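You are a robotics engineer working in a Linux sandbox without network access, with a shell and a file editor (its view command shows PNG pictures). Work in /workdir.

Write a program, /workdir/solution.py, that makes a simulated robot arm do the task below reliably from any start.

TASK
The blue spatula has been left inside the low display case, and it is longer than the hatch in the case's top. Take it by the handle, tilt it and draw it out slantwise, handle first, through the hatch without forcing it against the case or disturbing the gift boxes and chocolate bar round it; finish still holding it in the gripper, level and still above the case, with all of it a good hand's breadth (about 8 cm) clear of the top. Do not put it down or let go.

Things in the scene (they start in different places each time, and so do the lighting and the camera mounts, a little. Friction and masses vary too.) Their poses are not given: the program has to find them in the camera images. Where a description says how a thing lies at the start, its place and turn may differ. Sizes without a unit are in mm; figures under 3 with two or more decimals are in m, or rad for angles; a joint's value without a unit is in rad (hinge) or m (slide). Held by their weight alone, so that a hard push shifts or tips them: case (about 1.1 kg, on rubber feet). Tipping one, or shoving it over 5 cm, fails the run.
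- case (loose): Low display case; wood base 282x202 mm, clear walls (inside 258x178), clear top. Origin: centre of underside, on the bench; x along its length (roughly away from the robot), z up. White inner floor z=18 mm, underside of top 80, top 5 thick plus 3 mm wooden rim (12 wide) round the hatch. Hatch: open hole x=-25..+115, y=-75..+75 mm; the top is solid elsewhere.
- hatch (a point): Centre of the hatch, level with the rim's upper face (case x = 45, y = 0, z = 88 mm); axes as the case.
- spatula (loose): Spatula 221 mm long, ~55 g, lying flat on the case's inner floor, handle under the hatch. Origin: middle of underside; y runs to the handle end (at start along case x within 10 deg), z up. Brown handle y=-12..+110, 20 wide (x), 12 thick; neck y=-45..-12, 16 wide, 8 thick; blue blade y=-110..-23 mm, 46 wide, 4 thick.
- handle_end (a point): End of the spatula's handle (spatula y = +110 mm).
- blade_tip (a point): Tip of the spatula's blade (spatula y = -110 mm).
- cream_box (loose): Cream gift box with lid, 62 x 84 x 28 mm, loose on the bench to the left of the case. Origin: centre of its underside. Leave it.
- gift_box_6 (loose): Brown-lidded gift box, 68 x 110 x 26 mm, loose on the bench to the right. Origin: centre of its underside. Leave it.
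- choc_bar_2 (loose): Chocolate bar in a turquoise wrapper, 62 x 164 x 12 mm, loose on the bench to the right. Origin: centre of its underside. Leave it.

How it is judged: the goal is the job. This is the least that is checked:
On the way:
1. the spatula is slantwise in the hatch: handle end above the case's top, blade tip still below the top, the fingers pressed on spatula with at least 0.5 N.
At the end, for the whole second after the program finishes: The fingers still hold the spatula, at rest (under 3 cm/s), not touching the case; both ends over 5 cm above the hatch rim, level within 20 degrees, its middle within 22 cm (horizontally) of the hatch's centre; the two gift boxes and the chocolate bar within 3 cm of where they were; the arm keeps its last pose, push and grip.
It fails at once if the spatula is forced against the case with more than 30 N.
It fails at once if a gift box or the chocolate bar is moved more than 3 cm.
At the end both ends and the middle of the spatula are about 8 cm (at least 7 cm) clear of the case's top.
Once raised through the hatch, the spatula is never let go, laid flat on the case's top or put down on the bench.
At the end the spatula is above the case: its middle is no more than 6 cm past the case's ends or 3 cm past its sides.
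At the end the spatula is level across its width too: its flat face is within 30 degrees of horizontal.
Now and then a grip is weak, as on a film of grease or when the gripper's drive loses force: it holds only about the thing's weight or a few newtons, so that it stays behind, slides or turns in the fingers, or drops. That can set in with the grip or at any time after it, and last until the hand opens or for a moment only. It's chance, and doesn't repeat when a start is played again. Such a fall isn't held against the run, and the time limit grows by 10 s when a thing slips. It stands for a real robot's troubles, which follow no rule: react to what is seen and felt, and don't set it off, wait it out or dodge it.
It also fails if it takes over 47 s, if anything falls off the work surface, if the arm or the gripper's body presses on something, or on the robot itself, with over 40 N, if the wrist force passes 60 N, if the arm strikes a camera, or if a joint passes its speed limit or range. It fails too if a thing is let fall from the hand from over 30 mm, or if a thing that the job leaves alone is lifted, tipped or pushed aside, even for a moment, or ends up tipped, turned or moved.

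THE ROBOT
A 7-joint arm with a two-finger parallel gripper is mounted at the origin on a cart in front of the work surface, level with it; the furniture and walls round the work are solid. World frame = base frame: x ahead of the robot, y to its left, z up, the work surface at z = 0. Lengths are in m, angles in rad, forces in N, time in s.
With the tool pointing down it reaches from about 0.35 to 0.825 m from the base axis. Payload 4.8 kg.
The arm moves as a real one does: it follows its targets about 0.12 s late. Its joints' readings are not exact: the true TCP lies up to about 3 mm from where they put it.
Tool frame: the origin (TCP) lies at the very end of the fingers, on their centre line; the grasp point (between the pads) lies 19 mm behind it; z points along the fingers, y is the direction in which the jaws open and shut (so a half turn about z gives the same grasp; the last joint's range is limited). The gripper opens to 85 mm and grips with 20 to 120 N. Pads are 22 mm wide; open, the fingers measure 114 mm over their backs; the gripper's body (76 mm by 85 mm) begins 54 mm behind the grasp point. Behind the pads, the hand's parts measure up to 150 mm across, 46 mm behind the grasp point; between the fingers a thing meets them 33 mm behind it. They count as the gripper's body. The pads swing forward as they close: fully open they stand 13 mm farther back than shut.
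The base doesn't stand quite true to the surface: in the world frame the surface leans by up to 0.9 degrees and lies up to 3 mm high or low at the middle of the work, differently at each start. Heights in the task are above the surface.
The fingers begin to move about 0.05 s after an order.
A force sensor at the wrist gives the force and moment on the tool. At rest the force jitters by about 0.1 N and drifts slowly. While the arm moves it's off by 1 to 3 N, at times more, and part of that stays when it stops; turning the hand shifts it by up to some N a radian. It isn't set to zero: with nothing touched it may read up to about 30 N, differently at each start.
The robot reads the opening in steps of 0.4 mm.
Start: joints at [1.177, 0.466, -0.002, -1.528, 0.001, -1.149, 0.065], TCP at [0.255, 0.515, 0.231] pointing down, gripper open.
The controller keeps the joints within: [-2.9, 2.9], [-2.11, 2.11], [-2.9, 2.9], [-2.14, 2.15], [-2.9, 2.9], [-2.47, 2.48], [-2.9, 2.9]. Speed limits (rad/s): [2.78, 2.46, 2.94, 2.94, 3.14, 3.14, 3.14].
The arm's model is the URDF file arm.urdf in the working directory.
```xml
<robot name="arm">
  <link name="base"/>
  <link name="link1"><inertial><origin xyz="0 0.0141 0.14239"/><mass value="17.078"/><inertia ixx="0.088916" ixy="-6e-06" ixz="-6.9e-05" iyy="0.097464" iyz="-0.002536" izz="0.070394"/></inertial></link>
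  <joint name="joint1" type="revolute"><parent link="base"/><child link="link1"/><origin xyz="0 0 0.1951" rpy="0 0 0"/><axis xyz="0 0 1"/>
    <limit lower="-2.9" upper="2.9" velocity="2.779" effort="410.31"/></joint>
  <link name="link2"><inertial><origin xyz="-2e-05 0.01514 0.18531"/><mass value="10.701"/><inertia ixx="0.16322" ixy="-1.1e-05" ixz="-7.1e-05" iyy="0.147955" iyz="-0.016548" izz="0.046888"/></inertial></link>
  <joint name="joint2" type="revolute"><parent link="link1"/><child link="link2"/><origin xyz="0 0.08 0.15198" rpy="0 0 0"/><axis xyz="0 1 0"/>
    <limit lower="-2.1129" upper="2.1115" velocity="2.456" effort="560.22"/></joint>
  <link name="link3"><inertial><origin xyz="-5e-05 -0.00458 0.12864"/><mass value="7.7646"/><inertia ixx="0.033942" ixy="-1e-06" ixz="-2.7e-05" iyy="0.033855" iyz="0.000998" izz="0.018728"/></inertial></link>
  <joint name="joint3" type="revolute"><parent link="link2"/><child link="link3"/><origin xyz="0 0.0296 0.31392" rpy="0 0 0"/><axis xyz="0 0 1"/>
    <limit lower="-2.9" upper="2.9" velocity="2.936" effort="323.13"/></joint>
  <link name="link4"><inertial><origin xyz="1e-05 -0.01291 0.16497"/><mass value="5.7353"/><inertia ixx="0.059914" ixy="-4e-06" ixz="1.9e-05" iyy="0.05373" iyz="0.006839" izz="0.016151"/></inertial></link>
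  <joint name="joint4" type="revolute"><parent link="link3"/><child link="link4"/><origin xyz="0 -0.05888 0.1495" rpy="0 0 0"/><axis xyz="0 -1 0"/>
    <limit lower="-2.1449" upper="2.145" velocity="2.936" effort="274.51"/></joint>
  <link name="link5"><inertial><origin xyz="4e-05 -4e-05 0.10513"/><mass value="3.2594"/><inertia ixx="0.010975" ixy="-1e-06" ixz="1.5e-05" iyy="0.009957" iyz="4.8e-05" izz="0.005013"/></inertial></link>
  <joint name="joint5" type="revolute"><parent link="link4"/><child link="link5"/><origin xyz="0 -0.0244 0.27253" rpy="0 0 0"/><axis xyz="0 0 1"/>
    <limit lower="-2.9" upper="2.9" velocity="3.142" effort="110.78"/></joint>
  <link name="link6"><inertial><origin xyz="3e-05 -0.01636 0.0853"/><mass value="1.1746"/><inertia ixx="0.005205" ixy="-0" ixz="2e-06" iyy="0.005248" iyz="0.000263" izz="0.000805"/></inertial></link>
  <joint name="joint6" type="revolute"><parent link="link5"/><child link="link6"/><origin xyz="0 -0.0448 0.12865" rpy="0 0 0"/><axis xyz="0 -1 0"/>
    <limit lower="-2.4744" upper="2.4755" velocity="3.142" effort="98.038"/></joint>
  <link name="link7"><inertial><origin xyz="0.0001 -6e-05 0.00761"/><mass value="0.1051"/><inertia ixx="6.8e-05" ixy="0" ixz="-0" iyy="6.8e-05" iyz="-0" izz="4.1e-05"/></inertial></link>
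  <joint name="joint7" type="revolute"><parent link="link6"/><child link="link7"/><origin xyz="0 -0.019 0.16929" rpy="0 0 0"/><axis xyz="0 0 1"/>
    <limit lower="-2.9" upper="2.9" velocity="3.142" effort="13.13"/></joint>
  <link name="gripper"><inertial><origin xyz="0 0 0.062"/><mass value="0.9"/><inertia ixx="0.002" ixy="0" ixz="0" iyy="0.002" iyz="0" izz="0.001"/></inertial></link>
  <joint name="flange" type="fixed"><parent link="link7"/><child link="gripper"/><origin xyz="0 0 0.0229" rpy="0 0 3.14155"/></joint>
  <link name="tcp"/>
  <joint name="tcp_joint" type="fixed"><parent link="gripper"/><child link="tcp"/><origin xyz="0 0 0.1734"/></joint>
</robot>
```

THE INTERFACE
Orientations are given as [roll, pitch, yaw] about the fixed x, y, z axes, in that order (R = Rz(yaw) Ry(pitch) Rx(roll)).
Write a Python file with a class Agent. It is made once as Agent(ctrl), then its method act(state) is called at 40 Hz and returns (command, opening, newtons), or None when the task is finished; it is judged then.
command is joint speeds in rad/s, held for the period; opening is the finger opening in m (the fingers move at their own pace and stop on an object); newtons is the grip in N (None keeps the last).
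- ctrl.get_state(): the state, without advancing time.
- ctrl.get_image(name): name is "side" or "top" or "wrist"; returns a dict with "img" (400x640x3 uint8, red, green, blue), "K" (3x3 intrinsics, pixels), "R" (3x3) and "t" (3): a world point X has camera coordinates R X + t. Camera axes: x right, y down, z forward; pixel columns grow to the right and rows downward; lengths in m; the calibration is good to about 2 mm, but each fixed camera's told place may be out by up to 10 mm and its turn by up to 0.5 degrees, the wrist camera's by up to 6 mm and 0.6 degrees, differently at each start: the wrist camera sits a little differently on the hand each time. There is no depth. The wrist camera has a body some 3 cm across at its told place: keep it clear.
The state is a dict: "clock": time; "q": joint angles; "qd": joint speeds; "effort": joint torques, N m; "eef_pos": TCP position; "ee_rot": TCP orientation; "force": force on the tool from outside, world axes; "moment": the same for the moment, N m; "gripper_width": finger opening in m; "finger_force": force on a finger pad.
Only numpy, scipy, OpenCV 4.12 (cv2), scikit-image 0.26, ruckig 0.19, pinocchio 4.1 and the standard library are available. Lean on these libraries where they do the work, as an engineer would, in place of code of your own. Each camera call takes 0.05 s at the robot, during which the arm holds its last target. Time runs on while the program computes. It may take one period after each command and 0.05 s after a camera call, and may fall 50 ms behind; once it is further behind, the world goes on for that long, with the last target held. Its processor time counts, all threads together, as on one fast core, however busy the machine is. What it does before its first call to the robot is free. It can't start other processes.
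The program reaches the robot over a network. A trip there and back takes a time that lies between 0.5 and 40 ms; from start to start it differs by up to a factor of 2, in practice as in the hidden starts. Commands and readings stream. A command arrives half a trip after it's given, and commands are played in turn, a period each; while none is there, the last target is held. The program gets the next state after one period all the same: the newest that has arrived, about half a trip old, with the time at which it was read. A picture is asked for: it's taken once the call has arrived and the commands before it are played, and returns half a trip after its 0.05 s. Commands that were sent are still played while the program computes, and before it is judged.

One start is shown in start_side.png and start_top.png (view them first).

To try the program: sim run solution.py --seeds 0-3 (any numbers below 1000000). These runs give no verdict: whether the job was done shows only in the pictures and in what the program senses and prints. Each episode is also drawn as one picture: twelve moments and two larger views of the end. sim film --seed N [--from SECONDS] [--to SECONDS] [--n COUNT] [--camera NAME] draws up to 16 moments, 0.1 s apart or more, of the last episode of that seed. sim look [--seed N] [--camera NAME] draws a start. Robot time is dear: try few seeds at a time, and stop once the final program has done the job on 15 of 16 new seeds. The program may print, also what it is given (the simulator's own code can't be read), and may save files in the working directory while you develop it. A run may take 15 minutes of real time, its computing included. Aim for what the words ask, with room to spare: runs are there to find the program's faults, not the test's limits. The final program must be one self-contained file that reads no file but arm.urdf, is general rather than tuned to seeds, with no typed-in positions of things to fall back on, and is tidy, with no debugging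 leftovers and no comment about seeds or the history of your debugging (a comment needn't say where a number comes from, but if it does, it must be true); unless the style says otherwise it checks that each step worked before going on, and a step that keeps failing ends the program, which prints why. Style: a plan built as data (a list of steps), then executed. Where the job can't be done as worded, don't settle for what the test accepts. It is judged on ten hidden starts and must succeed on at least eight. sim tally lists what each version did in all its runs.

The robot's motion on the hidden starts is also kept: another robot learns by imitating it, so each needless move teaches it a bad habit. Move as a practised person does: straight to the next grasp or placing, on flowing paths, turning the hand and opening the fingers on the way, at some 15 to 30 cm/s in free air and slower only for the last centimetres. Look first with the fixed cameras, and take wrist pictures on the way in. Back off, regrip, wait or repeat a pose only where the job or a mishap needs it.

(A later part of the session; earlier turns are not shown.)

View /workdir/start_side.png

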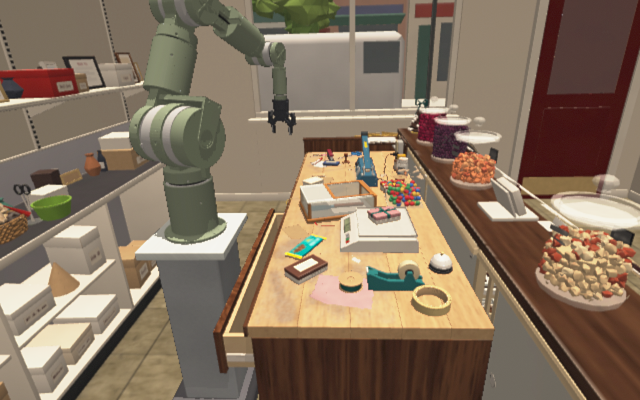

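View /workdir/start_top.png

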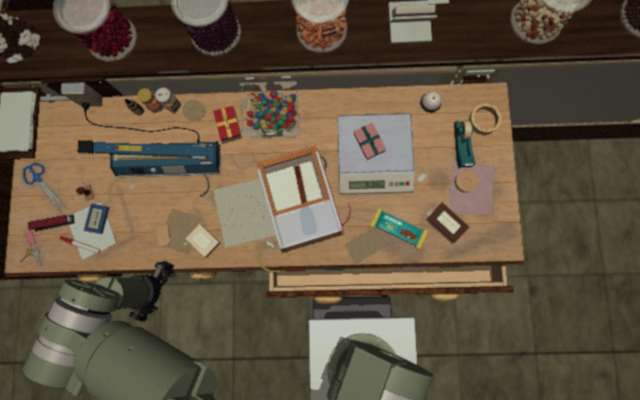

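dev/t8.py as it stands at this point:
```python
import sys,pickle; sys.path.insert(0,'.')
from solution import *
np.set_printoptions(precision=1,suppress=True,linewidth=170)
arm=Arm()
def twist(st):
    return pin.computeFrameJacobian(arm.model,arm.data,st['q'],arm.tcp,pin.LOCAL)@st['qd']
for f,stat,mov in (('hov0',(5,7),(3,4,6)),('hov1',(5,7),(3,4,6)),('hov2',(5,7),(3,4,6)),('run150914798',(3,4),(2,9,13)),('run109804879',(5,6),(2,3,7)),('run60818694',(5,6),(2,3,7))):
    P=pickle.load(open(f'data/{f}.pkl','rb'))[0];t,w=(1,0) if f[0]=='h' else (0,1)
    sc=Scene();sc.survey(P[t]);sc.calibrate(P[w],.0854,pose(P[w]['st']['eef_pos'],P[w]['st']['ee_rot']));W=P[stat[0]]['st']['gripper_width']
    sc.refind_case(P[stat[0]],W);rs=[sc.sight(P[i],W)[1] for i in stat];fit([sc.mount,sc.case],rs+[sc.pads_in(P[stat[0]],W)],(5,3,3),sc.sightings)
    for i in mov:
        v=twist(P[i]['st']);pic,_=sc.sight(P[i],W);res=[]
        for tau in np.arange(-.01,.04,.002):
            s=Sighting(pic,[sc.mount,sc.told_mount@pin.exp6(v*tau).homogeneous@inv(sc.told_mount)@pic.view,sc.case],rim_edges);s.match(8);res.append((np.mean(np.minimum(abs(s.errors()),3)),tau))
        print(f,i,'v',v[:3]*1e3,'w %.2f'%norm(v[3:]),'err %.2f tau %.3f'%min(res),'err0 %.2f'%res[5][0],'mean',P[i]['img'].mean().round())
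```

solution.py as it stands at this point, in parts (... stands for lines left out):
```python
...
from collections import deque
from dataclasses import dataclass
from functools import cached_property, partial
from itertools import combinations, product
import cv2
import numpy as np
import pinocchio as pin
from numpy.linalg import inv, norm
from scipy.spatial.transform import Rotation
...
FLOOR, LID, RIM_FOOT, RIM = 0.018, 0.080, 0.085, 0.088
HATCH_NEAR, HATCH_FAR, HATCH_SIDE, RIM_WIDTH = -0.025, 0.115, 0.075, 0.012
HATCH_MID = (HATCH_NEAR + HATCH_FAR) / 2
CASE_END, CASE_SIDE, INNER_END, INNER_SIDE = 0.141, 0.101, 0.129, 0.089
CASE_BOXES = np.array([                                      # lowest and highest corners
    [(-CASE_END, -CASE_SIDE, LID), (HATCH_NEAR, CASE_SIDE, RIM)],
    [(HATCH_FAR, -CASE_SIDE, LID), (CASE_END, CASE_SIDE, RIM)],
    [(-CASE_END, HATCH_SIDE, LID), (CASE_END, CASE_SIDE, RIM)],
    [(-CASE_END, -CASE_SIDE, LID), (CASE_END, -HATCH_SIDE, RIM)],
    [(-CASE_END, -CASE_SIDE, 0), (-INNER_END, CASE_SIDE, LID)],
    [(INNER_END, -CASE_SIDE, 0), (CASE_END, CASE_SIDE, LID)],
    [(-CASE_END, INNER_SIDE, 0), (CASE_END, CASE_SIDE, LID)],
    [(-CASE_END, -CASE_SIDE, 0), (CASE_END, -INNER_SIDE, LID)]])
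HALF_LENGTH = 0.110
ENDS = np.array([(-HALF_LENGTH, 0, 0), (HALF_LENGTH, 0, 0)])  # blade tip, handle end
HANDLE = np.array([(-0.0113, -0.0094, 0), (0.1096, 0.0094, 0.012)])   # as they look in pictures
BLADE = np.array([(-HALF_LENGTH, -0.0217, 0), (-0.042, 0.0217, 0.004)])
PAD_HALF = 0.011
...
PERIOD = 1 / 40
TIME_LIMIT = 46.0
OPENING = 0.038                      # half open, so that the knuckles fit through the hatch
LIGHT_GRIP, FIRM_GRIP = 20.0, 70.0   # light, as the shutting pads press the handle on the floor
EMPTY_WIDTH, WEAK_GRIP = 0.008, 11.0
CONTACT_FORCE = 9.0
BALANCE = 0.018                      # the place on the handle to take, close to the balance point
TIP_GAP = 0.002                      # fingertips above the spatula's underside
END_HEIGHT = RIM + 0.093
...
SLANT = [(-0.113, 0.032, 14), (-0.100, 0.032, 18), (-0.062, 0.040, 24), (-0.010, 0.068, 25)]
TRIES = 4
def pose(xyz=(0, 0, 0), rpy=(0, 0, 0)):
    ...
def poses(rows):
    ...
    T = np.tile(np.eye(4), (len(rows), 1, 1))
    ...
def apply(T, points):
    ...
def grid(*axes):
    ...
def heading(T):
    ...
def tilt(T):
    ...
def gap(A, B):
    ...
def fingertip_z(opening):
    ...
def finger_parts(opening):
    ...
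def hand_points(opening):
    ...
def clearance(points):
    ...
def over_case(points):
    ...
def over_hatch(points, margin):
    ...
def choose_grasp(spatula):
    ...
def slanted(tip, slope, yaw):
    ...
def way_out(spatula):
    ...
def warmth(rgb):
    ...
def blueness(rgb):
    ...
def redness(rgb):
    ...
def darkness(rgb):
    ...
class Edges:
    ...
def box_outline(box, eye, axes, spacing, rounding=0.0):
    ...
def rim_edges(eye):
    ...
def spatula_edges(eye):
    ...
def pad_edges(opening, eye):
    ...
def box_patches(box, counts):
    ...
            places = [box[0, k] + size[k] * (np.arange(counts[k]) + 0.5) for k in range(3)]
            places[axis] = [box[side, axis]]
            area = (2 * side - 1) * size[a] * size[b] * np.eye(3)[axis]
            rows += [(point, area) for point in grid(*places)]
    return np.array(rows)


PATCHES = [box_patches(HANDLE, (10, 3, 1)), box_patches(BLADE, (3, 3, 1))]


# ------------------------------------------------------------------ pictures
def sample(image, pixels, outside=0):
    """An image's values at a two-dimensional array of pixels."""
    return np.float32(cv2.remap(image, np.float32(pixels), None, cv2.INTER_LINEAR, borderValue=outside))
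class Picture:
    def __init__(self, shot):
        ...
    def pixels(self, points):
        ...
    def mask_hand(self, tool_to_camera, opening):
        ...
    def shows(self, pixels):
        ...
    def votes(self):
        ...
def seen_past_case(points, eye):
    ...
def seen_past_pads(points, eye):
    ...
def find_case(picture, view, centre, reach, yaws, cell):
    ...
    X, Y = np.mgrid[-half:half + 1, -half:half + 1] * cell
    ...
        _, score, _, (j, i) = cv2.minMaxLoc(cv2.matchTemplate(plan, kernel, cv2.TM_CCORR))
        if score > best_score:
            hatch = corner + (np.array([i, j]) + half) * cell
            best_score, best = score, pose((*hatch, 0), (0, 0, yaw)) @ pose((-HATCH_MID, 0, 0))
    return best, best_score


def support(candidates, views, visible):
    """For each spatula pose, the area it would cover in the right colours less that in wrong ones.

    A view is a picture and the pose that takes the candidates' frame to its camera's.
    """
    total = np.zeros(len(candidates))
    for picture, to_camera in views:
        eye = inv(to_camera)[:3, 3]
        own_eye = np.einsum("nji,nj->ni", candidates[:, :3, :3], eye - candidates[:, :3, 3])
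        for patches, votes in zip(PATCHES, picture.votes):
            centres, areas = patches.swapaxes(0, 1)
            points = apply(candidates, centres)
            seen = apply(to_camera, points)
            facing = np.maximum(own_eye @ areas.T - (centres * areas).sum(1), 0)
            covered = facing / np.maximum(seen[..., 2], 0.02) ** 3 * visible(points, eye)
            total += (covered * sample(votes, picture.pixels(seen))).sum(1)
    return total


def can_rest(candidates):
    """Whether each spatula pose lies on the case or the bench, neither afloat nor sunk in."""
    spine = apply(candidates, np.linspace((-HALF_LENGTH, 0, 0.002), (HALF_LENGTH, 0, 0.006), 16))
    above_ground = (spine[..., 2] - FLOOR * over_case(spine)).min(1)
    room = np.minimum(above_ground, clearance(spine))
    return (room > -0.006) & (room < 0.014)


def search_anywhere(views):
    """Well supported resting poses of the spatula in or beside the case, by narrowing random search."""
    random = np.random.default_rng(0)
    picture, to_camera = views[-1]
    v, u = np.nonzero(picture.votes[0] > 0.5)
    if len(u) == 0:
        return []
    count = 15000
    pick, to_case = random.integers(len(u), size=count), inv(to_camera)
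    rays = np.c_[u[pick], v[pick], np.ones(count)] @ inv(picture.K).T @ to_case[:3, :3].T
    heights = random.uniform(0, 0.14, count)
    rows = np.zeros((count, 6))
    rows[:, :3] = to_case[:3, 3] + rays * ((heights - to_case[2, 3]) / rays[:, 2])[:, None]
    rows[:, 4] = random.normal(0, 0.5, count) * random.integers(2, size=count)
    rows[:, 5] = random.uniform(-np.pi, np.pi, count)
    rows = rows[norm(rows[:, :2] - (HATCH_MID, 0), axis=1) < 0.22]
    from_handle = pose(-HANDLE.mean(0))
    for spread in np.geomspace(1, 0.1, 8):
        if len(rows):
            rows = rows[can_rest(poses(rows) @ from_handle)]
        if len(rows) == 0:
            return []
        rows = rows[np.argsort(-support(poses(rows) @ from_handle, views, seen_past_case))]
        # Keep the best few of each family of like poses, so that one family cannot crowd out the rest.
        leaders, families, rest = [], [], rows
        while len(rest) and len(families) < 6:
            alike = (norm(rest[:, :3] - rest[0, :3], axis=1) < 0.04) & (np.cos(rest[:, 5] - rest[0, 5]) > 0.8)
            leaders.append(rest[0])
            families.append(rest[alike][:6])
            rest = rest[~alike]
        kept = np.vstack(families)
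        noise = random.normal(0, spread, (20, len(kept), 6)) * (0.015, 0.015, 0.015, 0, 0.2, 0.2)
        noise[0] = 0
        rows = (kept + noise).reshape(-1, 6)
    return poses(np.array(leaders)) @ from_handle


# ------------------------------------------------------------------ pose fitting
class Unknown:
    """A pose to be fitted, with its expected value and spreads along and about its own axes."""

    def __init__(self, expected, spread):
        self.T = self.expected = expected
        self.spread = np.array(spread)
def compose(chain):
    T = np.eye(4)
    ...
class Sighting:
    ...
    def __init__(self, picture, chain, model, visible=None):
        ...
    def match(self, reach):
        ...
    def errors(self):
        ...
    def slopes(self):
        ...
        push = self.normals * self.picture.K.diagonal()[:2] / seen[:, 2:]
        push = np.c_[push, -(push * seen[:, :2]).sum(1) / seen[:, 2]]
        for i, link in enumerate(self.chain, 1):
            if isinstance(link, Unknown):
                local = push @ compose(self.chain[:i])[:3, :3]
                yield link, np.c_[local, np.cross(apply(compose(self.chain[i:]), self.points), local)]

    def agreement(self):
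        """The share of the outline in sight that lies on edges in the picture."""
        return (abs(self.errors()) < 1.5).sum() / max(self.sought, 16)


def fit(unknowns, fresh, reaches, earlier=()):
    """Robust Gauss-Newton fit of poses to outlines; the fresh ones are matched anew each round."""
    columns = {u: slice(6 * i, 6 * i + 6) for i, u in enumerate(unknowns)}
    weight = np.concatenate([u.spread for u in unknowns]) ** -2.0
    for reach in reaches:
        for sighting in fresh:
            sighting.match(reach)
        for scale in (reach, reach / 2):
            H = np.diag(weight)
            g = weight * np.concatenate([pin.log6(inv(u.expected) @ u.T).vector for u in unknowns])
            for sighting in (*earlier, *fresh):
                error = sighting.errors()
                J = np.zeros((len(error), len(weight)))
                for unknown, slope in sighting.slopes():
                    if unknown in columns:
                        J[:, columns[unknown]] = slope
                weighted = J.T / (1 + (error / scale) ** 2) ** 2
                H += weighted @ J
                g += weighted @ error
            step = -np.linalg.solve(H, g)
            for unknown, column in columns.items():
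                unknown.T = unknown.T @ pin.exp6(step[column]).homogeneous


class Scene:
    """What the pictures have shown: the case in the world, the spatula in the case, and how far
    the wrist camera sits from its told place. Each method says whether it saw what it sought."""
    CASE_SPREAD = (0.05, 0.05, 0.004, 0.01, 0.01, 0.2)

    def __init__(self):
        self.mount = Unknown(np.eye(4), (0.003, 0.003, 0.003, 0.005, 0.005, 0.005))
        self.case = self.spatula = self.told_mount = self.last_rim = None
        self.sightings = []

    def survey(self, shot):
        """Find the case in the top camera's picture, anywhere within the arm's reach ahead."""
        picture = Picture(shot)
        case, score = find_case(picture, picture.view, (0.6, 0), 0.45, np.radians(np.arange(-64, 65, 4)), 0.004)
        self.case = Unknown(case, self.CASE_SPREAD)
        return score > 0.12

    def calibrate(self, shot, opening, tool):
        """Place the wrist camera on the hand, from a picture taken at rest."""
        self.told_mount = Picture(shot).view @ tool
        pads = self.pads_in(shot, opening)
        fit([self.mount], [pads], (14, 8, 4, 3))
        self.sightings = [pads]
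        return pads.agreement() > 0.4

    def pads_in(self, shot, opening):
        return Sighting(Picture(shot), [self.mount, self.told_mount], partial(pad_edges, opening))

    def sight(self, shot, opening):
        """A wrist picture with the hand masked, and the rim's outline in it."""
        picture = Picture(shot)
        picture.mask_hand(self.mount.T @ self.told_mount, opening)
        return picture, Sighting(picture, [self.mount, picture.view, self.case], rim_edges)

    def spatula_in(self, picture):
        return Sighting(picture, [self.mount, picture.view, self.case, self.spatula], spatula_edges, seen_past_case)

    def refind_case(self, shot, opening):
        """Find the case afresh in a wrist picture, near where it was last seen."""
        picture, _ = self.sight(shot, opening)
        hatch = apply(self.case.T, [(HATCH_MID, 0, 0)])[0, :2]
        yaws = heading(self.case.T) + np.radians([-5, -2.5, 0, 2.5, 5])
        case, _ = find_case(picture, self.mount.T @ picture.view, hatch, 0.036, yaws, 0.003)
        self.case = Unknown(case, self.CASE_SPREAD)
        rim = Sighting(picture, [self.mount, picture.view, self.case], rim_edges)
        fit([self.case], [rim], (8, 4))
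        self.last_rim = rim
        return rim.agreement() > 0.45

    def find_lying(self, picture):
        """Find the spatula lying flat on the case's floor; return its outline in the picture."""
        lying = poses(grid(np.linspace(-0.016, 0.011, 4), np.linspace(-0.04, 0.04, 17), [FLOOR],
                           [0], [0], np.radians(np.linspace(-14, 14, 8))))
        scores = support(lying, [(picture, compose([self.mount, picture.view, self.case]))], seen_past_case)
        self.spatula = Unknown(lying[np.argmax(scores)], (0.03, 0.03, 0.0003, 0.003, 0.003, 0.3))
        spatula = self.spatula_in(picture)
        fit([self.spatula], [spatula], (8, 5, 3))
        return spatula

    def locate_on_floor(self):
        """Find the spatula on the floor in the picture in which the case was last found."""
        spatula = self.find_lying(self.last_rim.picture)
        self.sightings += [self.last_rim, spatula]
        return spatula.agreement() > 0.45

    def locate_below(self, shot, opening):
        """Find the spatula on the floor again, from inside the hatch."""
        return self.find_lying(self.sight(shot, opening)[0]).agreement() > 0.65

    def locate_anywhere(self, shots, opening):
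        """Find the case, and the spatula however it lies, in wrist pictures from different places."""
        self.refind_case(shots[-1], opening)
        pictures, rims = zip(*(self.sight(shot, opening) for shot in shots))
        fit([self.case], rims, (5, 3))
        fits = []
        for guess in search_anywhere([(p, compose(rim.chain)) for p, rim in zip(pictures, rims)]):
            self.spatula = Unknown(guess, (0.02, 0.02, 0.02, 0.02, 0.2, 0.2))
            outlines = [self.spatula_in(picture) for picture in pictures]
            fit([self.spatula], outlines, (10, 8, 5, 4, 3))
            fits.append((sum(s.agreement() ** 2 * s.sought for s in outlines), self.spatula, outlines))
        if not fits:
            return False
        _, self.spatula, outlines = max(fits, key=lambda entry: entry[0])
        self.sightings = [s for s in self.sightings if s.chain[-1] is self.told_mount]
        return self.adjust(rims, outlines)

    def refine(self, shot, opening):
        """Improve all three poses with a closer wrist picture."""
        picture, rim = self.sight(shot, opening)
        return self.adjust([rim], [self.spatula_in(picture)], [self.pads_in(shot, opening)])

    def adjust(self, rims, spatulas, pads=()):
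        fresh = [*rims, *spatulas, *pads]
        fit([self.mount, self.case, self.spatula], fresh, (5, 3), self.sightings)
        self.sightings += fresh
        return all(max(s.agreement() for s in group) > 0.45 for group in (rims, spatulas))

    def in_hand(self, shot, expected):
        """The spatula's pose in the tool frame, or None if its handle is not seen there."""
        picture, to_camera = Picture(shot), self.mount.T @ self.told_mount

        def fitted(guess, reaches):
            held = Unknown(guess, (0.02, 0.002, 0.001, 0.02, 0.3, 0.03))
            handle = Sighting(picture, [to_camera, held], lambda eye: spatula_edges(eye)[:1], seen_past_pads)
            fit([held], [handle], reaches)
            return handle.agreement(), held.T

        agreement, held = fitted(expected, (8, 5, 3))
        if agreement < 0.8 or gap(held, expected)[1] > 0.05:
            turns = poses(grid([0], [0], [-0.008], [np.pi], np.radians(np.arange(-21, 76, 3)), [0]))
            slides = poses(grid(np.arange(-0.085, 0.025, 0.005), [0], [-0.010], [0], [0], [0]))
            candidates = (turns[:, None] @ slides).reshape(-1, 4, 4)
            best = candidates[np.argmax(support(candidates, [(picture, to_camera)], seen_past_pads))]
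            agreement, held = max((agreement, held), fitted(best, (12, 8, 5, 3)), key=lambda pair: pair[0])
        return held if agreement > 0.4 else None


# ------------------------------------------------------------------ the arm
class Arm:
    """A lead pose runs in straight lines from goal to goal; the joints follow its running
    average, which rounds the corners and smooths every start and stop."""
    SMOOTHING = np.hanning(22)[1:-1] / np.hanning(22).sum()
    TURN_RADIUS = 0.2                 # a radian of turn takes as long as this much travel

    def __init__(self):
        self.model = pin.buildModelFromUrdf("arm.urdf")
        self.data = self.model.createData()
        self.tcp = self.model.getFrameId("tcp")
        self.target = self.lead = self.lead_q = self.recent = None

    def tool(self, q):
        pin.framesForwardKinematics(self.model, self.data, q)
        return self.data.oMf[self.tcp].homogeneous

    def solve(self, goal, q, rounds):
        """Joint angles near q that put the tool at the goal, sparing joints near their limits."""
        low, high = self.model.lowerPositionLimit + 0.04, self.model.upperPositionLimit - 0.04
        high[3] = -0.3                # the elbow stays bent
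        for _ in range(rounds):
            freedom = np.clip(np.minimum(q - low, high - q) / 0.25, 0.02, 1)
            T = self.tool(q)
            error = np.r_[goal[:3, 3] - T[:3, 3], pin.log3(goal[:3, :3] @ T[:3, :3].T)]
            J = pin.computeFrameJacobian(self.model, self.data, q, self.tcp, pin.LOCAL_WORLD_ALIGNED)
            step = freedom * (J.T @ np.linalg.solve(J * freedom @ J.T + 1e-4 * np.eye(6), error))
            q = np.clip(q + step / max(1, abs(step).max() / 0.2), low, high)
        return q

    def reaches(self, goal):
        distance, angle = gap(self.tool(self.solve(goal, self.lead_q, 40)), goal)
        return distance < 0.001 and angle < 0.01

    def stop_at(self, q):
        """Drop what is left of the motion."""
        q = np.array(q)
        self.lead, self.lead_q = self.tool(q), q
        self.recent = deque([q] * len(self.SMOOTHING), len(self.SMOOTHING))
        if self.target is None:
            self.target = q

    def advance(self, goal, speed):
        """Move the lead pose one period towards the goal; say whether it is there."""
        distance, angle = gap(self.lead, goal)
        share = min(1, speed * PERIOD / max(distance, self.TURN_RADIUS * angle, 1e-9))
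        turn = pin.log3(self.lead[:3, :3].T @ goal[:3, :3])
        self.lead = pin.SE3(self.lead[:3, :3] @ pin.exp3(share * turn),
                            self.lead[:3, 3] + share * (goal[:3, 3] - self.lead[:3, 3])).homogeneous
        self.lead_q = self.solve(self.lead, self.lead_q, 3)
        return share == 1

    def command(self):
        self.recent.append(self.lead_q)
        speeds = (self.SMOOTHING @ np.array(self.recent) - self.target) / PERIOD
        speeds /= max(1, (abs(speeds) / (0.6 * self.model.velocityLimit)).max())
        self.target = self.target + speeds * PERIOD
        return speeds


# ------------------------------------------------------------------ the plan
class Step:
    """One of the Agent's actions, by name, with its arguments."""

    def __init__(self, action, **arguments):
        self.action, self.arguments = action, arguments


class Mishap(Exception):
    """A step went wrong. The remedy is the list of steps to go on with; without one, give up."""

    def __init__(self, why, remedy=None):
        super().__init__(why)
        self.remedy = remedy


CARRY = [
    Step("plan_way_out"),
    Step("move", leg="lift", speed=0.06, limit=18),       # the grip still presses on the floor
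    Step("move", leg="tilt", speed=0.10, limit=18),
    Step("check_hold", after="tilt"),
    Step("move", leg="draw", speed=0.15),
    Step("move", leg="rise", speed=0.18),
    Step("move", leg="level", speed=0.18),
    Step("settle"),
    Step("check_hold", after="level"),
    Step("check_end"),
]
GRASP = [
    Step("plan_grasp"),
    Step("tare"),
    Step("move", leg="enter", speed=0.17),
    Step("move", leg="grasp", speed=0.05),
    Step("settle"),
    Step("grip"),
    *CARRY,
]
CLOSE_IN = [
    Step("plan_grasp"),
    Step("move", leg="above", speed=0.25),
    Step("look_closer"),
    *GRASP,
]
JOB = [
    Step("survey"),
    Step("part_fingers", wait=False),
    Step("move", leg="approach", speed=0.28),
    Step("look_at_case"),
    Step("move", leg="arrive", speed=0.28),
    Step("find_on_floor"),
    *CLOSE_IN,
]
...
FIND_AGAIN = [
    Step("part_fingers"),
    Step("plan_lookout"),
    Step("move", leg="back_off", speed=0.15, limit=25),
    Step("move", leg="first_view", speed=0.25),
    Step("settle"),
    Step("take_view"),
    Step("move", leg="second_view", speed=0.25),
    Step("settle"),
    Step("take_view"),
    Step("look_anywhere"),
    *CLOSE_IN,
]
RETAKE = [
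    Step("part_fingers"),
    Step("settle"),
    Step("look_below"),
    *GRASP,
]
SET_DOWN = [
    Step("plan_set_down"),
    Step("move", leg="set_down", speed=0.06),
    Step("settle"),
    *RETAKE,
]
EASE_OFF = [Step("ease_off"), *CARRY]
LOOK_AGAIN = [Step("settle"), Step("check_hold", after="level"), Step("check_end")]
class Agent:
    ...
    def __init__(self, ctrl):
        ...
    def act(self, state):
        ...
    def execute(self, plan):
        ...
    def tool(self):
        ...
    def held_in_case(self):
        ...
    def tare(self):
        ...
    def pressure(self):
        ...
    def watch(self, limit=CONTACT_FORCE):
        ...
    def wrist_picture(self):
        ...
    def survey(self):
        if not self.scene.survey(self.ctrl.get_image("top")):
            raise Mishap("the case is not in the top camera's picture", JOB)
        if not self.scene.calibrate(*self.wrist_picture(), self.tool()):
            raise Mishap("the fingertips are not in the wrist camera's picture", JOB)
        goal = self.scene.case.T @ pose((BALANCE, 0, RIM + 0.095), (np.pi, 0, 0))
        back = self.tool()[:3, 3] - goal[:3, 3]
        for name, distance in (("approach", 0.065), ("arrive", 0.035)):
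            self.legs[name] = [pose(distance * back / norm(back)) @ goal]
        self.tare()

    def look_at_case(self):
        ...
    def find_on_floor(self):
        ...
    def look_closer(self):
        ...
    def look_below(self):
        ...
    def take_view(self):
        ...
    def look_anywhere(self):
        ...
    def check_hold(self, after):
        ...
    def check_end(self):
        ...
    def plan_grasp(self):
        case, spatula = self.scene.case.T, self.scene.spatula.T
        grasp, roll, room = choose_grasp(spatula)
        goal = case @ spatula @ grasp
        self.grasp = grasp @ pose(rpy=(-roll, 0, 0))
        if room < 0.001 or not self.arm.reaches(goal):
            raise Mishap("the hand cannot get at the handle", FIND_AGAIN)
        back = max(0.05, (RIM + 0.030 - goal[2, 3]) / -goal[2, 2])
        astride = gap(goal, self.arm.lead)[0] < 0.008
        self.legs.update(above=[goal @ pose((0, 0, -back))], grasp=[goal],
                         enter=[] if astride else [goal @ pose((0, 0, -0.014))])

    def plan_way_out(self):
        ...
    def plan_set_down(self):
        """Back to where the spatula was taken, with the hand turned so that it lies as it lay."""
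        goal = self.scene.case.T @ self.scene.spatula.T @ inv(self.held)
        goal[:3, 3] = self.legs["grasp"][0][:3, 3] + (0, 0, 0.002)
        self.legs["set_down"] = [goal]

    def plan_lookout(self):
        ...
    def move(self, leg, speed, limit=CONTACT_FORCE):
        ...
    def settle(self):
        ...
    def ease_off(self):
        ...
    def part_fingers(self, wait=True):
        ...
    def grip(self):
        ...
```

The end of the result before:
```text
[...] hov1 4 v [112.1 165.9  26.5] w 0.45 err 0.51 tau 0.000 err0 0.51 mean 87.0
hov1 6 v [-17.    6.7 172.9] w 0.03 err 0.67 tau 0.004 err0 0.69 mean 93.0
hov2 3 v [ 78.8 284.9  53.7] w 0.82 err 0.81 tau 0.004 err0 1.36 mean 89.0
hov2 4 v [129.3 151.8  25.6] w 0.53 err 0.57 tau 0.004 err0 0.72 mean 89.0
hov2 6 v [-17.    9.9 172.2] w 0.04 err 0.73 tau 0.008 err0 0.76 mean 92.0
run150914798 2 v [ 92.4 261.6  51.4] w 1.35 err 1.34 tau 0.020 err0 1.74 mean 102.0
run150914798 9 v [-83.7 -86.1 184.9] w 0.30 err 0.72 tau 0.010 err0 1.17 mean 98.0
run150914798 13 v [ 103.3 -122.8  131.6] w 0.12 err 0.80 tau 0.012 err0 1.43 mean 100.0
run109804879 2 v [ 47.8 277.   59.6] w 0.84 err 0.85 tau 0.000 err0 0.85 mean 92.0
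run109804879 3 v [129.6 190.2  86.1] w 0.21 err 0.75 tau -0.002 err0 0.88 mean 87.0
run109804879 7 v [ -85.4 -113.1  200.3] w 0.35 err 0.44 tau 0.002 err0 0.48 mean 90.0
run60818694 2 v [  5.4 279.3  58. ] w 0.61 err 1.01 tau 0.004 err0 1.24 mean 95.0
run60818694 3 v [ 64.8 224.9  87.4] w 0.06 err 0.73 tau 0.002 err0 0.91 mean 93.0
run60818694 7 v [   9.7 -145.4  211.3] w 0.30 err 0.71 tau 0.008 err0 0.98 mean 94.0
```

```bash
cd /workdir; python3 - <<'E'
s=open('solution.py').read()
def rep(a,b):
    global s
    assert s.count(a)==1,(s.count(a),a)
    s=s.replace(a,b)
rep("PATCHES = [box_patches(HANDLE, (10, 3, 1)), box_patches(BLADE, (3, 3, 1))]",
"""COARSE = [box_patches(HANDLE, (10, 2, 1)), box_patches(BLADE, (3, 3, 1))]
FINE = [box_patches(HANDLE, (60, 2, 1)), box_patches(BLADE, (20, 2, 1))]""")
rep("def support(candidates, views, visible):","def support(candidates, views, visible, surface=COARSE):")
rep("zip(PATCHES, picture.votes)","zip(surface, picture.votes)")
a=s.index('def search_anywhere');b=s.index('# ------------------------------------------------------------------ pose fitting')
s=s[:a]+'''def handle_guesses(picture, to_camera):
    """For each long, handle-coloured blob in a picture, the resting poses that would put it there."""
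    to_case, found = inv(to_camera), []
    blobs, _ = cv2.findContours(np.uint8(picture.votes[0] > 0), cv2.RETR_EXTERNAL, cv2.CHAIN_APPROX_SIMPLE)
    for blob in sorted(blobs, key=cv2.contourArea, reverse=True)[:12]:
        corners = cv2.boxPoints(cv2.minAreaRect(blob))
        middles = (corners + np.roll(corners, 1, axis=0)) / 2
        ends = max(middles[0::2], middles[1::2], key=lambda pair: norm(pair[0] - pair[1]))
        rays = np.c_[ends, (1, 1)] @ inv(picture.K).T @ to_case[:3, :3].T
        heights = grid(*[np.arange(0.006, 0.18, 0.006)] * 2)
        points = to_case[:3, 3] + rays * ((heights - to_case[2, 3]) / rays[:, 2])[..., None]
        length = norm(points[:, 0] - points[:, 1], axis=1)
        points = points[(length > 0.03) & (length < 0.135) & (norm(points[:, 0, :2], axis=1) < 0.35)]
        if len(points) == 0:
            continue
        # Either way round, and either end of the blob may be cut short by something in front.
        start, stop = np.vstack([points, points[:, ::-1]]).swapaxes(0, 1)
        along = stop - start
        angles = np.c_[0 * along[:, 0], -np.arcsin(along[:, 2] / norm(along, axis=1)),
                       np.arctan2(along[:, 1], along[:, 0])]
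        guesses = np.vstack([poses(np.c_[place, angles]) @ pose((-x, 0, -HANDLE[1, 2] / 2))
                             for place, x in zip((start, stop), HANDLE[:, 0])])
        guesses = guesses[can_rest(guesses)]
        if len(guesses):
            found.append(guesses)
    return found


def slide_into_place(spatula, views, visible):
    """The pose shifted along its length to the best support; its long edges cannot tell that."""
    shifted = spatula @ poses(grid(np.arange(-0.024, 0.025, 0.002), [0], [0], [0], [0], [0]))
    return shifted[np.argmax(support(shifted, views, visible, FINE))]


'''+s[b:]
a=s.index('    def refind_case');b=s.index('# ------------------------------------------------------------------ the arm')
s=s[:a]+'''    def view_of(self, picture):
        return picture, compose([self.mount, picture.view, self.case])

    def refind_case(self, shot, opening):
        """Find the case afresh in a wrist picture, near where it was last seen."""
        self.picture = self.masked(shot, opening)
        hatch = apply(self.case.T, [(HATCH_MID, 0, 0)])[0, :2]
        yaws = heading(self.case.T) + np.radians([-5, -2.5, 0, 2.5, 5])
        case, _ = find_case(self.picture, self.mount.T @ self.picture.view, hatch, 0.036, yaws, 0.003)
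        self.case = Unknown(case, self.CASE_SPREAD)
        rim = self.rim_in(self.picture)
        fit([self.case], [rim], (8, 4))
        self.sightings = []
        return rim.agreement(BLURRED) > 0.5

    def fit_spatula(self, guess, spread, pictures):
        """Fit the spatula's pose from a guess; return its outlines in the pictures."""
        self.spatula = Unknown(guess, spread)
        outlines = [self.spatula_in(picture) for picture in pictures]
        fit([self.spatula], outlines, (8, 5))
        self.spatula.T = slide_into_place(self.spatula.T, [*map(self.view_of, pictures)], seen_past_case)
        fit([self.spatula], outlines, (5, 3))
        return outlines

    def locate_on_floor(self):
        """Find the spatula lying flat on the floor, in the last picture."""
        lying = poses(grid((-0.015, 0), np.linspace(-0.04, 0.04, 21), [FLOOR],
                           [0], [0], np.radians(np.linspace(-14, 14, 11))))
        guess = lying[np.argmax(support(lying, [self.view_of(self.picture)], seen_past_case))]
        outline, = self.fit_spatula(guess, (0.03, 0.03, 0.0003, 0.003, 0.003, 0.3), [self.picture])
        return outline.agreement(BLURRED) > 0.5

    def locate_below(self, shot, opening):
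        """Find the spatula on the floor again, from inside the hatch."""
        self.picture = self.masked(shot, opening)
        return self.locate_on_floor() and self.holds_up([self.picture])

    def locate_anywhere(self, shots, opening):
        """Find the case, and the spatula however it lies, in wrist pictures from different places."""
        if not self.refind_case(shots[-1], opening):
            return False
        pictures = [self.masked(shot, opening) for shot in shots]
        rims = [*map(self.rim_in, pictures)]
        fit([self.case], rims, (5, 3))
        views, guesses, fits = [*map(self.view_of, pictures)], [], []
        for family in (family for view in views for family in handle_guesses(*view)):
            scores = support(family, views, seen_past_case)
            guesses.append((scores.max(), family[np.argmax(scores)]))
        for _, guess in sorted(guesses, key=lambda entry: -entry[0])[:5]:
            outlines = self.fit_spatula(guess, (0.02, 0.02, 0.02, 0.02, 0.2, 0.2), pictures)
            fits.append((sum(s.agreement() ** 3 * s.sought for s in outlines), self.spatula, outlines))
        if not fits:
            return False
        _, self.spatula, outlines = max(fits, key=lambda entry: entry[0])
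        self.sightings = rims + outlines
        return self.holds_up(pictures)

    def holds_up(self, pictures):
        """Whether the spatula's outline, as fitted, lies sharply on edges in one of the pictures."""
        outlines = [*map(self.spatula_in, pictures)]
        for outline in outlines:
            outline.match(3)
        return max(outline.agreement() for outline in outlines) > 0.6

    def refine(self, shot, opening):
        """Improve all three poses with a closer wrist picture."""
        picture = self.masked(shot, opening)
        rim, outline, pads = self.rim_in(picture), self.spatula_in(picture), self.pads_in(shot, opening)
        if not self.sightings:
            fit([self.case], [rim], (16, 8))
            self.spatula.T = slide_into_place(self.spatula.T, [self.view_of(picture)], seen_past_case)
        fit([self.mount, self.case, self.spatula], [rim, outline, pads], (8, 5, 3), [self.pads, *self.sightings])
        return min(rim.agreement(BLURRED), outline.agreement(BLURRED)) > 0.5

    def in_hand(self, shot, expected):
        """The spatula's pose in the tool frame, or None if its handle is not seen there."""
        picture, to_camera = Picture(shot), self.mount.T @ self.told_mount
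        views = [(picture, to_camera)]

        def fitted(guess):
            held = Unknown(slide_into_place(guess, views, seen_past_pads), (0.02, 0.002, 0.0005, 0.02, 0.3, 0.03))
            handle = Sighting(picture, [to_camera, held], lambda eye: spatula_edges(eye)[:1], seen_past_pads)
            fit([held], [handle], (8, 5, 3))
            return handle.agreement(), held.T

        agreement, held = fitted(expected)
        if agreement < 0.8 or gap(held, expected)[1] > 0.05:
            turns = poses(grid([0], [0], [-0.004], [np.pi], np.radians(np.arange(-60, 76, 3)), [0]))
            slides = poses(grid(np.arange(-0.085, 0.025, 0.005), [0], [-0.008], [0], [0], [0]))
            candidates = (turns[:, None] @ slides).reshape(-1, 4, 4)
            best = candidates[np.argmax(support(candidates, views, seen_past_pads))]
            agreement, held = max((agreement, held), fitted(best), key=lambda pair: pair[0])
        return held if agreement > 0.4 else None


'''+s[b:]
a=s.index('    def sight(self');b=s.index('    def spatula_in')
s=s[:a]+'''    def masked(self, shot, opening):
        picture = Picture(shot)
        picture.mask_hand(self.mount.T @ self.told_mount, opening)
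        return picture

    def rim_in(self, picture):
        return Sighting(picture, [self.mount, picture.view, self.case], rim_edges)

'''+s[b:]
rep('''        self.case = self.spatula = self.told_mount = self.last_rim = None
        self.sightings = []
''','''        self.case = self.spatula = self.told_mount = None
        self.picture = None               # the wrist picture being searched
        self.pads = None                  # the open fingers' sighting
        self.sightings = []               # others that were taken at rest and still hold
''')
rep('''        pads = self.pads_in(shot, opening)
        fit([self.mount], [pads], (14, 8, 4, 3))
        self.sightings = [pads]
        return pads.agreement() > 0.4
''','''        self.pads = self.pads_in(shot, opening)
        fit([self.mount], [self.pads], (14, 8, 4, 3))
        return self.pads.agreement() > 0.4
''')
rep('''    def agreement(self):
        """The share of the outline in sight that lies on edges in the picture."""
        return (abs(self.errors()) < 1.5)''','''    def agreement(self, within=SHARP):
        """The share of the outline in sight that lies on edges in the picture."""
        return (abs(self.errors()) < within)''')
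rep("TRIES = 4\n","SHARP, BLURRED = 1.5, 3.0            # pixels by which an edge may miss, at rest and on the move\nTRIES = 4\n")
# approach
rep('''        goal = self.scene.case.T @ pose((BALANCE, 0, RIM + 0.095), (np.pi, 0, 0))
        back = self.tool()[:3, 3] - goal[:3, 3]
        for name, distance in (("approach", 0.065), ("arrive", 0.035)):
            self.legs[name] = [pose(distance * back / norm(back)) @ goal]
''','''        goal = self.scene.case.T @ pose((BALANCE, 0, RIM), (np.pi, 0, 0))
        back = (self.tool() - goal)[:2, 3]
        for name, distance, height in (("approach", 0.040, 0.090), ("arrive", 0.018, 0.068)):
            self.legs[name] = [pose((*(distance * back / norm(back)), height)) @ goal]
''')
rep('''    Step("move", leg="above", speed=0.25),
''','''    Step("move", leg="above", speed=0.22),
    Step("move", leg="near", speed=0.16),
''')
rep('leg="enter", speed=0.17','leg="enter", speed=0.14').__class__
rep('''        astride = gap(goal, self.arm.lead)[0] < 0.008
        self.legs.update(above=[goal @ pose((0, 0, -back))], grasp=[goal],
                         enter=[] if astride else [goal @ pose((0, 0, -0.014))])
''','''        _, aside, ahead = (inv(goal) @ self.arm.lead)[:3, 3]
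        astride = abs(aside) < 0.005 and ahead > -0.014
        self.legs.update(above=[goal @ pose((0, 0, -back))], near=[goal @ pose((0, 0, -0.045))],
                         enter=[] if astride else [goal @ pose((0, 0, -0.014))], grasp=[goal])
''')
rep('''        """Back to where the spatula was taken, with the hand turned so that it lies as it lay."""
        goal = self.scene.case.T @ self.scene.spatula.T @ inv(self.held)
        goal[:3, 3] = self.legs["grasp"][0][:3, 3] + (0, 0, 0.002)
''','''        """Back to just above where the spatula was taken, with the hand turned to keep it flat."""
        goal = pose((0, 0, 0.007)) @ self.scene.case.T @ self.scene.spatula.T @ inv(self.held)
        goal[:2, 3] = self.legs["grasp"][0][:2, 3]
''')
open('solution.py','w').write(s)
E
cat > dev/t9.py <<'E'
import sys,pickle,glob,time; sys.path.insert(0,'.')
from solution import *
np.set_printoptions(precision=1,suppress=True,linewidth=170)
def vec(T): return np.r_[T[:3,3]*1000,np.degrees(pin.rpy.matrixToRpy(T[:3,:3]))]
def start(f):
    P=pickle.load(open(f'data/{f}.pkl','rb'))[0];t,w=(1,0) if f[0]=='h' else (0,1)
    sc=Scene();sc.survey(P[t]);sc.calibrate(P[w],.0854,pose(P[w]['st']['eef_pos'],P[w]['st']['ee_rot']));return P,sc
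def say(n,r,sc,t=0): print('  ',n,r,'C',vec(sc.case.T),'S',vec(sc.spatula.T),'G',vec(sc.case.T@sc.spatula.T@pose((.018,0,0)))[:3],'%.2f'%t if t else '')
if __name__=='__main__':
  for f,first,close,pairs,below,hand in (('hov0',3,(6,7),[(3,5)],(),()),('hov1',3,(6,7),[(3,5)],(),()),('hov2',3,(6,7),[(3,5)],(),()),('run150914798',2,(9,),[(3,4),(5,6),(11,12)],(),(14,)),('run109804879',2,(3,),[(5,6)],(),()),('run60818694',2,(3,),[(5,6)],(),(8,)),('run984377964',2,(3,),[],(4,6,8),(5,7,9))):
    print(f)
    for c in close:
        P,sc=start(f);W=P[first]['st']['gripper_width'];r=sc.refind_case(P[first],W),sc.locate_on_floor();say('first',r,sc);say('close',sc.refine(P[c],W),sc)
    for i in below: say('below',sc.locate_below(P[i],W),sc)
    for i in hand: print('   hand',vec(inv(P[i]['held'])@sc.in_hand(P[i],P[i]['held'])))
    for a,b in pairs: t=time.time();r=sc.locate_anywhere([P[a],P[b]],W);say('any',r,sc,time.time()-t)
E
OMP_NUM_THREADS=1 python3 dev/t9.py
```

```text
hov0
   first (np.True_, np.True_) C [527.  199.2  -0.   -0.1   0.2  32.3] S [-9.8 -1.7 18.   0.   0.  -1.6] G [535.1 201.7  18. ] 
   close True C [526.9 199.6  -0.3   0.2   0.4  32.2] S [-10.   -1.6  18.1   0.    0.   -1.7] G [535.  202.1  17.7] 
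   first (np.True_, np.True_) C [527.  199.2  -0.   -0.1   0.2  32.3] S [-9.8 -1.7 18.   0.   0.  -1.6] G [535.1 201.7  18. ] 
   close True C [526.7 200.   -0.8   0.4   0.4  32.2] S [ 2.6 -2.2 18.  -0.  -0.  -1.6] G [545.7 208.7  17.1] 
   any True C [527.1 198.9  -0.1  -0.1   0.4  32.2] S [-9.5 -1.2 19.3  0.2  0.4 -1.7] G [535.2 202.1  19. ] 1.48
hov1
   first (np.True_, np.True_) C [532.6 238.7   1.1  -0.2  -0.1   9.3] S [-1.9 12.3 18.1  0.  -0.   2.8] G [546.3 254.4  19.2] 
   close True C [533.2 240.4   3.4   0.   -0.    9.4] S [10.6 12.5 18.  -0.  -0.   2.5] G [559.2 258.2  21.4] 
   first (np.True_, np.True_) C [532.6 238.7   1.1  -0.2  -0.1   9.3] S [-1.9 12.3 18.1  0.  -0.   2.8] G [546.3 254.4  19.2] 
   close True C [533.  240.5   3.5   0.2   0.1   9.3] S [13.2 12.4 18.  -0.   0.   2.6] G [561.7 258.5  21.5] 
   any True C [532.3 240.5   3.3   0.6   0.3   9.3] S [-2.1 11.7 18.7  0.  -0.   2.7] G [546.1 255.3  22. ] 1.46
hov2
   first (np.True_, np.True_) C [494.2 211.1  -1.2  -0.4  -0.1  -2.6] S [-5.9  5.9 18.1  0.  -0.  -8.1] G [506.3 214.1  16.8] 
   close True C [494.1 214.   -0.3   0.   -0.1  -2.3] S [ 7.8  3.3 18.   0.  -0.  -8.2] G [519.7 213.7  17.7] 
   first (np.True_, np.True_) C [494.2 211.1  -1.2  -0.4  -0.1  -2.6] S [-5.9  5.9 18.1  0.  -0.  -8.1] G [506.3 214.1  16.8] 
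   close True C [493.5 214.8   1.    0.3   0.4  -2.4] S [ 7.7  3.1 18.   0.  -0.  -8. ] G [519.2 214.2  18.8] 
   any True C [495.  213.5   0.7   0.4  -0.3  -2.3] S [-6.3  5.6 19.7  0.2 -0.8 -8.1] G [506.5 216.   20.8] 1.51
run150914798
   first (np.True_, np.True_) C [476.3 302.1  -5.5  -0.7  -0.   -5.6] S [-11.4  12.5  18.    0.    0.   -9.4] G [483.6 311.2  12.4] 
   close True C [474.1 310.6  -6.2  -0.1   0.1  -4.9] S [-11.1   9.4  18.    0.    0.   -6.8] G [481.6 317.2  11.7] 
   hand [-11.8  -0.3   0.   -0.    0.1   0.5]
   any True C [475.7 308.7  -3.6  -0.4  -0.5  -4.8] S [-11.1   9.7  17.6   0.    0.7  -6.7] G [483.  315.8  13.8] 0.96
   any True C [475.8 308.7  -3.5  -0.4  -0.5  -4.8] S [-11.1   9.6  17.3  -0.    0.5  -6.7] G [483.  315.7  13.6] 0.94
   any True C [475.8 308.6  -3.4  -0.5  -0.5  -4.8] S [70.3 12.7 87.   0.1  0.1 -3.2] G [564.1 313.7  84.2] 1.11
run109804879
   first (np.True_, np.True_) C [510.5 226.   -0.4  -0.8   0.5   7. ] S [-8.9  3.8 18.1 -0.  -0.1  3.3] G [519.1 232.2  17.6] 
   close True C [510.7 228.8   1.6   0.1  -0.1   6.9] S [-9.5  2.8 18.   0.   0.   3.3] G [518.6 233.5  19.6] 
   any True C [511.  228.7   2.5   0.2   0.2   7. ] S [-19.6   4.4  17.7  -0.    1.4   7.7] G [508.4 235.3  19.8] 1.33
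run60818694
   first (np.True_, np.True_) C [504.3 224.7  -3.5  -1.1  -0.1  25.2] S [-5.1 11.3 18.1  0.  -0.   7.6] G [509.8 242.7  14.3] 
   close True C [503.5 227.6  -1.3  -0.1   0.2  25.2] S [-5.8 10.1 18.  -0.   0.   7.7] G [509.1 244.   16.6] 
   hand [ 0.8 -0.3 -0.  -0.  -2.1  0.1]
   any True C [503.2 228.5  -1.1  -0.    0.1  25.1] S [ 32.4  15.2  56.    0.1 -19.8   6.5] G [540.5 264.9  61. ] 1.42
run984377964
   first (np.True_, np.True_) C [520.7 189.9  -1.5  -1.1  -0.1  25.8] S [-3.6 -1.6 18.   0.  -0.  -2.4] G [534.5 194.3  16.6] 
   close True C [520.1 192.9  -1.1  -0.3  -0.1  25.8] S [-3.7 -2.4 18.  -0.   0.  -2.5] G [534.3 196.3  17. ] 
   below True C [520.1 192.9  -1.1  -0.3  -0.1  25.8] S [-4.7 -4.9 18.2 -0.  -0.  -2.4] G [534.5 193.6  17.2] 
   below True C [520.1 192.9  -1.1  -0.3  -0.1  25.8] S [-5.4 -4.5 18.2  0.   0.  -2.2] G [533.6 193.8  17.2] 
   below True C [520.1 192.9  -1.1  -0.3  -0.1  25.8] S [-6.4 -3.9 18.   0.   0.  -2. ] G [532.5 193.9  17. ] 
   hand [-13.4  -0.1   0.   -0.    1.    0. ]
   hand [-22.8   0.   -0.   -0.    0.8  -0.1]
   hand [ 0.1  0.1 -0.   0.   0.6 -0.3]
```

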